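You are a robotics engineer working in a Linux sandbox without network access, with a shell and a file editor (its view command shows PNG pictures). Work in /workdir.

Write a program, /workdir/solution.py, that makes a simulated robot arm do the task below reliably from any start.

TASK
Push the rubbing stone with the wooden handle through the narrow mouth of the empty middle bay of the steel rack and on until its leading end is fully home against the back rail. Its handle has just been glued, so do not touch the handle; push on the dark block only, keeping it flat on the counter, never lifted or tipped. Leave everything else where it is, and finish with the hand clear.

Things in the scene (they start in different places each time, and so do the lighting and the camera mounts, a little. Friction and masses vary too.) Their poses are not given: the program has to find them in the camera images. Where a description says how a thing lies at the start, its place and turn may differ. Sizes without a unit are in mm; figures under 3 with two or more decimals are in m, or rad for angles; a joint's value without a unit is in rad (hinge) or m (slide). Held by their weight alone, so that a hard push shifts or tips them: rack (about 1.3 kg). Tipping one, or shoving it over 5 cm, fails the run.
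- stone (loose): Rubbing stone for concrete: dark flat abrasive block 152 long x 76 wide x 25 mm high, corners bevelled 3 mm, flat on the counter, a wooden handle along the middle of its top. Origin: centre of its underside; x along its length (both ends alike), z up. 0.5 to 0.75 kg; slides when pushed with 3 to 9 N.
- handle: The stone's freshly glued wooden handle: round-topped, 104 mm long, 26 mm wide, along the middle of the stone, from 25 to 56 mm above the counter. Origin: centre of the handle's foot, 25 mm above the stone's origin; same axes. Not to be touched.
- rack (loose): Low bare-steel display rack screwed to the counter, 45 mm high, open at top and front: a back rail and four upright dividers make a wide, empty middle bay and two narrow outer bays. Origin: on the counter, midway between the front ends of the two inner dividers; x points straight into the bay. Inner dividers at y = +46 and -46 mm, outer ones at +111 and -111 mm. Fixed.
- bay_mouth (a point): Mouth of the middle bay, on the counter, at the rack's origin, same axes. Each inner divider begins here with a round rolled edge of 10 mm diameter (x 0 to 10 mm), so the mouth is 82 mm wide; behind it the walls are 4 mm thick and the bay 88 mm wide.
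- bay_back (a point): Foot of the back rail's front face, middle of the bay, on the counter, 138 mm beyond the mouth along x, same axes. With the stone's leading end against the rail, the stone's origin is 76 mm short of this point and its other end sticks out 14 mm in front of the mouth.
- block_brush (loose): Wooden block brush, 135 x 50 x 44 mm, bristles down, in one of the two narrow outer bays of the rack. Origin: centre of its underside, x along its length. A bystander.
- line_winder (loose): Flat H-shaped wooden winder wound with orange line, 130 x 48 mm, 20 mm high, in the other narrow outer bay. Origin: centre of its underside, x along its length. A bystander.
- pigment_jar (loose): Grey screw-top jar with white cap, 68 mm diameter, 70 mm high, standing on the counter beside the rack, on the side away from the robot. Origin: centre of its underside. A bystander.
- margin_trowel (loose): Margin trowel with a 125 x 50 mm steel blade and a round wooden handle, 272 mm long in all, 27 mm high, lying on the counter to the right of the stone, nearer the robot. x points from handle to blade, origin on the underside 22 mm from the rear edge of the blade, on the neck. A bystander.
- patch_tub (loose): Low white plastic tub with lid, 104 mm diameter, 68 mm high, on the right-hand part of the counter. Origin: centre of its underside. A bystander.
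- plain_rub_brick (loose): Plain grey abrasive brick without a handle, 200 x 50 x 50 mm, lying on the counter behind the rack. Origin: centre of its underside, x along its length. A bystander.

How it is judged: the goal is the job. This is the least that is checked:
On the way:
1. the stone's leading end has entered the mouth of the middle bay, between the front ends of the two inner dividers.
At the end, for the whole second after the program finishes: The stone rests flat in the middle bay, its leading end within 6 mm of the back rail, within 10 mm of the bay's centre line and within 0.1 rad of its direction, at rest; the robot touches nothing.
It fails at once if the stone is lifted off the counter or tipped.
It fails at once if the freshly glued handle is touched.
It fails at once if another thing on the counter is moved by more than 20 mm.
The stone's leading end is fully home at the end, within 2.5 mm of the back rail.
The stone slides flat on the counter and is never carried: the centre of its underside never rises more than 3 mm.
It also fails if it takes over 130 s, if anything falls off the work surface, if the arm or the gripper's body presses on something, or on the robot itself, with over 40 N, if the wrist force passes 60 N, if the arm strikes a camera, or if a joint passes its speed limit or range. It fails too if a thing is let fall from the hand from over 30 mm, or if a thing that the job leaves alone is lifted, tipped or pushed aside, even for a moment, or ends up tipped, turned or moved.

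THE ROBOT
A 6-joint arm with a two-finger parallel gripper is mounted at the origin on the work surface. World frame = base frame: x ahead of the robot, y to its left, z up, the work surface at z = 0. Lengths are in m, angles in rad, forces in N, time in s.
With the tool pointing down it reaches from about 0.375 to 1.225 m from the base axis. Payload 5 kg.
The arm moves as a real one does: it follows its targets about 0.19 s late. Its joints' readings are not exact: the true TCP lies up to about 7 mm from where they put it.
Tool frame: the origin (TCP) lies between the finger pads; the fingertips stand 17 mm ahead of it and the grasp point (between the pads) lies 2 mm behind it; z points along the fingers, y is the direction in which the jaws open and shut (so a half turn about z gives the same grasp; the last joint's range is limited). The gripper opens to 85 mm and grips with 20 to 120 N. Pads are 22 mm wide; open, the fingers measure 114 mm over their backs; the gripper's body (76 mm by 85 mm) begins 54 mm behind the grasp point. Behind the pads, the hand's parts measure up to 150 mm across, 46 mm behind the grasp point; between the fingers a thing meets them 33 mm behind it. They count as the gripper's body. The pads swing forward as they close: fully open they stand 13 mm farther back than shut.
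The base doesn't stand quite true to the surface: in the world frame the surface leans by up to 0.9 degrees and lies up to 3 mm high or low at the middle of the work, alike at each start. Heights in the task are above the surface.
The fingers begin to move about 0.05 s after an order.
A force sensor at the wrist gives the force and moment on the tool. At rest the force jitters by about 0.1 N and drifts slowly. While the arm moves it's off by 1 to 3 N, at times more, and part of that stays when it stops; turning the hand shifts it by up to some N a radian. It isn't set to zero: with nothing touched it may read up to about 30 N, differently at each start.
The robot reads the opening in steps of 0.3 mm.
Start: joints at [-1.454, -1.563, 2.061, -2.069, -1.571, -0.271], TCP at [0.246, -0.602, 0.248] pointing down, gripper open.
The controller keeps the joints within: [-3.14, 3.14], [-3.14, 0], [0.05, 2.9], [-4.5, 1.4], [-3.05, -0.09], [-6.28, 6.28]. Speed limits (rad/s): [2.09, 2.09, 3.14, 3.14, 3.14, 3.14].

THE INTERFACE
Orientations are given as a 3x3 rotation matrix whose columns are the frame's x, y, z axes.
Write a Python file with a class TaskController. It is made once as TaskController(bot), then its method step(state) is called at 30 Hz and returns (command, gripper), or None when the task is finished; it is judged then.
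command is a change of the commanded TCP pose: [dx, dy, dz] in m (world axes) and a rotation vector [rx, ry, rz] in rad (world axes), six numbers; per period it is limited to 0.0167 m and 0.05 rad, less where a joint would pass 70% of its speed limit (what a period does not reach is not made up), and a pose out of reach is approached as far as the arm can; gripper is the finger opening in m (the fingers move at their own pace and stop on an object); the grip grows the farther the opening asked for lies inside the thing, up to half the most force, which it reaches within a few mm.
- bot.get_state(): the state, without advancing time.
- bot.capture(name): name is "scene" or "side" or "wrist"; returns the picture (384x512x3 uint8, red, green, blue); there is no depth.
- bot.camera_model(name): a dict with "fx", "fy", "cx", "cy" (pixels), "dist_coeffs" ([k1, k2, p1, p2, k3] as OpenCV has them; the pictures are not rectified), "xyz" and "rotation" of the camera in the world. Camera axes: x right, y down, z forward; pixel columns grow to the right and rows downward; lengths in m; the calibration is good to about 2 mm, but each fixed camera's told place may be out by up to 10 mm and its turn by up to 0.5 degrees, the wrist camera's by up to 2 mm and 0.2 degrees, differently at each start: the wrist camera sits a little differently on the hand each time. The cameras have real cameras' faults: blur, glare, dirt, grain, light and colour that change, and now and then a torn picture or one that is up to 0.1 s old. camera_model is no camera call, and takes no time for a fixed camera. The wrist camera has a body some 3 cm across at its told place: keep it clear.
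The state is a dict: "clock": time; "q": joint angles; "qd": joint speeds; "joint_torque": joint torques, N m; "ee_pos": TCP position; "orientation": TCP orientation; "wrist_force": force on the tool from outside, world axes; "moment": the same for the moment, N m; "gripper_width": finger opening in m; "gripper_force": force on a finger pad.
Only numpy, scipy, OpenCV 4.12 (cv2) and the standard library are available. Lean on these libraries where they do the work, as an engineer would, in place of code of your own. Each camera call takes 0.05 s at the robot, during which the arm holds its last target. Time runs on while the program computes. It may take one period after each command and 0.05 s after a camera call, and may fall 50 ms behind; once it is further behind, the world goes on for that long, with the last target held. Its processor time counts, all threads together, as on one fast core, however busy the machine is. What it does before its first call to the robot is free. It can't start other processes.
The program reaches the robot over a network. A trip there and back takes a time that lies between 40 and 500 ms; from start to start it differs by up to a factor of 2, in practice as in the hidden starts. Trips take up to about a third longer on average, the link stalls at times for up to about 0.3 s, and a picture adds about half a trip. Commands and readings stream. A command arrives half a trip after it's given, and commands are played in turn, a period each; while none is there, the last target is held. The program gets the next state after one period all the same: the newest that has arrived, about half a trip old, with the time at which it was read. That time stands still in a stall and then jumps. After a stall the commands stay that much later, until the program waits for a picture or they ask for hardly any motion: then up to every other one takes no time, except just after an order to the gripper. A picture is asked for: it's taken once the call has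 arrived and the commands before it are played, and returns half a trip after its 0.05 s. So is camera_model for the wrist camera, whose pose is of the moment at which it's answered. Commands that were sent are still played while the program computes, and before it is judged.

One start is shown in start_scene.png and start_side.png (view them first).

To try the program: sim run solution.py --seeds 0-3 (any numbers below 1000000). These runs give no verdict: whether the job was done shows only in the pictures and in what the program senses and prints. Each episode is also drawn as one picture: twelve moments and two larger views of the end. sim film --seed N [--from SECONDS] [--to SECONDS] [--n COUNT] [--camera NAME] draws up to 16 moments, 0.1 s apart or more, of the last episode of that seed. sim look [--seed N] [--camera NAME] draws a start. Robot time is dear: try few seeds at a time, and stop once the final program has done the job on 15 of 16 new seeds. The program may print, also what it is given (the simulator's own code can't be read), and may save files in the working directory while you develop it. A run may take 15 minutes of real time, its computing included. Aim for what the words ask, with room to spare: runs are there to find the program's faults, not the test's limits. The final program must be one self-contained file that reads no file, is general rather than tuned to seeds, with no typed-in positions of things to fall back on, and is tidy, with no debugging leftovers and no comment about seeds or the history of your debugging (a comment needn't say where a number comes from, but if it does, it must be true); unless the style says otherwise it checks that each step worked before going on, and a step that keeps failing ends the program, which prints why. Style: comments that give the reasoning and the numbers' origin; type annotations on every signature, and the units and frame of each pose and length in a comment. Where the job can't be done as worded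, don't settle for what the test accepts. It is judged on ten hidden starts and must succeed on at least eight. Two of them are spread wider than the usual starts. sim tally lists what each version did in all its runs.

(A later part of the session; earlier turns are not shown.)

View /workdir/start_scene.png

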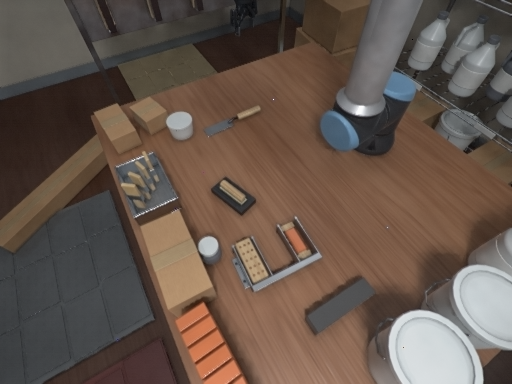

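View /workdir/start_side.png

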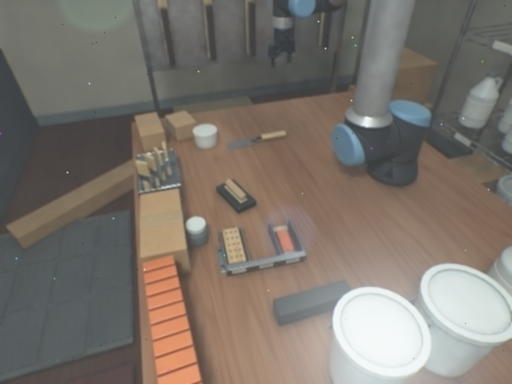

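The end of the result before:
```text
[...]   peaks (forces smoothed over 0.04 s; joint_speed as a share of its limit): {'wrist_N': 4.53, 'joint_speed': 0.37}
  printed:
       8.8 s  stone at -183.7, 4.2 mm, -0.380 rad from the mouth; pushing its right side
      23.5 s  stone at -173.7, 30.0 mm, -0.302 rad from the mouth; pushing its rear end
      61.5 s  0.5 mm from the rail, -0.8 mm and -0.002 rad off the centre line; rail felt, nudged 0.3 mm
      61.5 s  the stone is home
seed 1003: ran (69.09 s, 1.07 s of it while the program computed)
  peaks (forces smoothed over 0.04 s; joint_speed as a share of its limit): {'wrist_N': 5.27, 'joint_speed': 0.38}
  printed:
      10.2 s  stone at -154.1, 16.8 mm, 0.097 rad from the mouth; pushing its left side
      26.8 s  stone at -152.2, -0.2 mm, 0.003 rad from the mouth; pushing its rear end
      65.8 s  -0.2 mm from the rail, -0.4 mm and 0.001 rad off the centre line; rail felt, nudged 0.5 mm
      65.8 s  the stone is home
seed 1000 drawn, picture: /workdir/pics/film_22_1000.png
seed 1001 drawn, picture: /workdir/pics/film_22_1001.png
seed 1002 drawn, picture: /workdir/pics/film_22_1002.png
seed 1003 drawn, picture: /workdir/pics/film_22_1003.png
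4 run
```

```bash
cd /workdir; sim run solution.py --seeds 1004-1009 | grep -v drawn
```

```text
seed 1004: ran (65.38 s, 1.39 s of it while the program computed)
  peaks (forces smoothed over 0.04 s; joint_speed as a share of its limit): {'wrist_N': 4.35, 'joint_speed': 0.37}
  printed:
      10.7 s  stone at -163.3, 25.0 mm, 0.059 rad from the mouth; pushing its left side
      26.3 s  stone at -161.9, -0.1 mm, 0.001 rad from the mouth; pushing its rear end
      62.3 s  -0.2 mm from the rail, -0.3 mm and 0.000 rad off the centre line; rail felt, nudged 0.5 mm
      62.3 s  the stone is home
seed 1005: ran (60.51 s, 1.07 s of it while the program computed)
  peaks (forces smoothed over 0.04 s; joint_speed as a share of its limit): {'wrist_N': 4.42, 'joint_speed': 0.38}
  printed:
       8.6 s  stone at -148.8, 34.0 mm, -0.003 rad from the mouth; pushing its left side
      23.9 s  stone at -149.1, -0.1 mm, -0.002 rad from the mouth; pushing its rear end
      57.5 s  0.6 mm from the rail, -0.9 mm and -0.004 rad off the centre line; rail felt, nudged 0.3 mm
      57.5 s  the stone is home
seed 1006: ran (62.43 s, 0.92 s of it while the program computed)
  peaks (forces smoothed over 0.04 s; joint_speed as a share of its limit): {'wrist_N': 3.91, 'joint_speed': 0.34}
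  printed:
       8.8 s  stone at -150.7, -11.2 mm, -0.143 rad from the mouth; pushing its right side
      24.1 s  stone at -150.4, 5.0 mm, -0.056 rad from the mouth; pushing its rear end
      59.4 s  0.7 mm from the rail, -1.1 mm and -0.005 rad off the centre line; rail felt, nudged 0.4 mm
      59.4 s  the stone is home
seed 1007: ran (48.08 s, 0.87 s of it while the program computed)
  peaks (forces smoothed over 0.04 s; joint_speed as a share of its limit): {'wrist_N': 5.97, 'joint_speed': 0.37}
  printed:
       9.1 s  stone at -165.9, 27.1 mm, -0.303 rad from the mouth; pushing its rear end
      45.1 s  1.0 mm from the rail, -1.1 mm and -0.001 rad off the centre line; rail felt, nudged 0.3 mm
      45.1 s  the stone is home
seed 1008: ran (79.73 s, 1.2 s of it while the program computed)
  peaks (forces smoothed over 0.04 s; joint_speed as a share of its limit): {'wrist_N': 4.53, 'joint_speed': 0.36}
  printed:
       9.3 s  stone at -137.2, 25.4 mm, -0.476 rad from the mouth; pushing its right side
      24.6 s  stone at -117.0, 70.6 mm, -0.298 rad from the mouth; pushing its left side
      42.4 s  stone at -124.5, -0.4 mm, 0.000 rad from the mouth; pushing its rear end
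      76.6 s  0.4 mm from the rail, -0.7 mm and -0.007 rad off the centre line; rail felt, nudged 0.3 mm
      76.6 s  the stone is home
seed 1009: ran (45.59 s, 0.72 s of it while the program computed)
  peaks (forces smoothed over 0.04 s; joint_speed as a share of its limit): {'wrist_N': 5.17, 'joint_speed': 0.38}
  printed:
       8.6 s  stone at -149.4, 7.9 mm, -0.003 rad from the mouth; pushing its rear end
      42.6 s  0.4 mm from the rail, -0.9 mm and -0.001 rad off the centre line; rail felt, nudged 0.4 mm
      42.6 s  the stone is home
6 run
```

```bash
cd /workdir; sim run solution.py --seeds 1010-1015 | grep -v drawn; sim tally; python3 -c "
import cv2,glob,numpy as np
I=[cv2.resize(cv2.imread(sorted(glob.glob(f'pics/film_*_{s}.png'))[-1])[675:,:],None,fx=.5,fy=.5,interpolation=cv2.INTER_AREA) for s in range(1000,1016)]
I+= [0*I[0]]*2
cv2.imwrite('m.png',np.vstack([np.hstack(I[i:i+3]) for i in range(0,18,3)]))"
```

View /workdir/m.png

```text
seed 1010: ran (64.72 s, 1.08 s of it while the program computed)
  peaks (forces smoothed over 0.04 s; joint_speed as a share of its limit): {'wrist_N': 4.92, 'joint_speed': 0.37}
  printed:
       9.5 s  stone at -146.5, 18.1 mm, 0.065 rad from the mouth; pushing its left side
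      25.5 s  stone at -145.7, -0.1 mm, 0.000 rad from the mouth; pushing its rear end
      61.6 s  0.1 mm from the rail, -0.6 mm and -0.003 rad off the centre line; rail felt, nudged 0.4 mm
      61.6 s  the stone is home
seed 1011: ran (63.78 s, 1.02 s of it while the program computed)
  peaks (forces smoothed over 0.04 s; joint_speed as a share of its limit): {'wrist_N': 4.18, 'joint_speed': 0.38}
  printed:
       8.8 s  stone at -200.1, -6.9 mm, 0.481 rad from the mouth; pushing its left side
      23.0 s  stone at -190.1, -35.2 mm, 0.351 rad from the mouth; pushing its rear end
      60.7 s  -0.4 mm from the rail, -0.8 mm and 0.001 rad off the centre line; rail felt, nudged 0.2 mm
      60.7 s  the stone is home
seed 1012: ran (66.28 s, 1.05 s of it while the program computed)
  peaks (forces smoothed over 0.04 s; joint_speed as a share of its limit): {'wrist_N': 4.84, 'joint_speed': 0.32}
  printed:
       9.3 s  stone at -171.7, 13.2 mm, -0.369 rad from the mouth; pushing its right side
      24.5 s  stone at -171.5, 25.4 mm, -0.267 rad from the mouth; pushing its rear end
      63.1 s  0.3 mm from the rail, -0.0 mm and 0.001 rad off the centre line; rail felt, nudged 0.4 mm
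      63.1 s  the stone is home
seed 1013: ran (59.29 s, 1.01 s of it while the program computed)
  peaks (forces smoothed over 0.04 s; joint_speed as a share of its limit): {'wrist_N': 4.28, 'joint_speed': 0.38}
  printed:
       8.2 s  stone at -149.6, -1.8 mm, 0.219 rad from the mouth; pushing its left side
      22.5 s  stone at -149.7, -11.6 mm, 0.146 rad from the mouth; pushing its rear end
      56.2 s  0.3 mm from the rail, -0.8 mm and -0.005 rad off the centre line; rail felt, nudged 0.3 mm
      56.2 s  the stone is home
seed 1014: ran (49.14 s, 0.68 s of it while the program computed)
  peaks (forces smoothed over 0.04 s; joint_speed as a share of its limit): {'wrist_N': 4.6, 'joint_speed': 0.31}
  printed:
       9.1 s  stone at -170.6, -17.8 mm, 0.148 rad from the mouth; pushing its rear end
      46.1 s  0.1 mm from the rail, -0.4 mm and -0.002 rad off the centre line; rail felt, nudged 0.3 mm
      46.1 s  the stone is home
seed 1015: ran (56.69 s, 0.74 s of it while the program computed)
  peaks (forces smoothed over 0.04 s; joint_speed as a share of its limit): {'wrist_N': 4.06, 'joint_speed': 0.39}
  printed:
       9.7 s  stone at -205.6, -24.8 mm, 0.194 rad from the mouth; pushing its rear end
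      53.5 s  0.8 mm from the rail, -1.3 mm and -0.007 rad off the centre line; rail felt, nudged 0.5 mm
      53.5 s  the stone is home
6 run
version 1, probe.py: 1 runs, on seeds 0; peak wrist force 0 N, highest fall 0 mm, largest shift of a thing to be left alone 0 mm
version 2, probe.py: 3 runs, on seeds 0,5,8; peak wrist force 2 N, highest fall 0 mm, largest shift of a thing to be left alone 0 mm
version 3, dev.py: 1 runs, on seeds 0; peak wrist force 5 N, highest fall 0 mm, largest shift of a thing to be left alone 0 mm
version 4, dev.py: 8 runs, on seeds 0,4-6,9,20,32,60; peak wrist force 5 N, highest fall 0 mm, largest shift of a thing to be left alone 0 mm
version 5, dev.py: 3 runs, on seeds 11,35,48; peak wrist force 5 N, highest fall 0 mm, largest shift of a thing to be left alone 0 mm
version 6, fault.py: 1 runs, on seeds 6; peak wrist force 5 N, highest fall 0 mm, largest shift of a thing to be left alone 0 mm
version 7, fault.py: 1 runs, on seeds 6; peak wrist force 5 N, highest fall 0 mm, largest shift of a thing to be left alone 0 mm
version 8, solution.py as it stands: 16 runs, on seeds 1000-1015; peak wrist force 6 N, highest fall 0 mm, largest shift of a thing to be left alone 0 mm
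```

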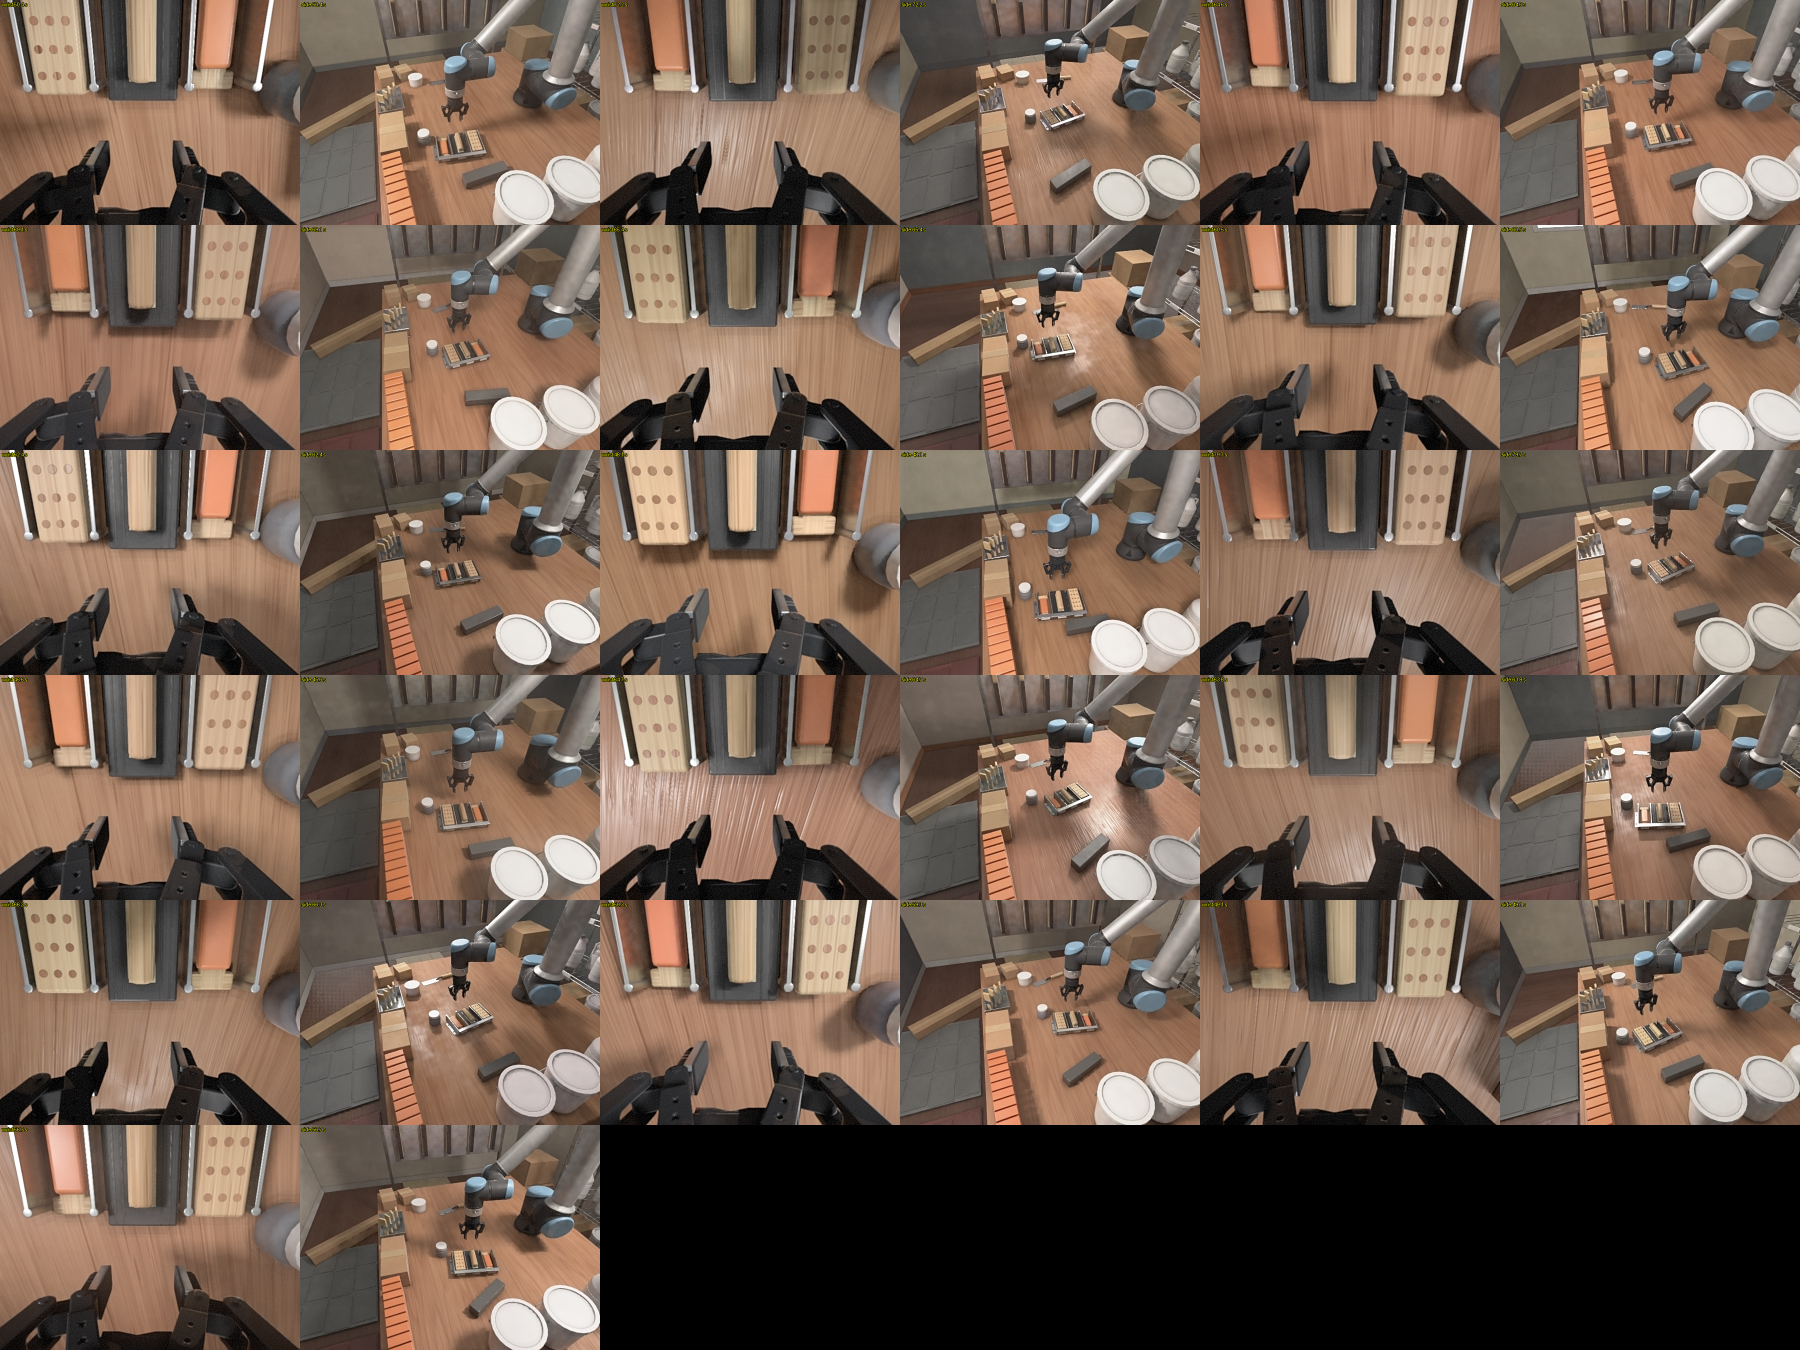

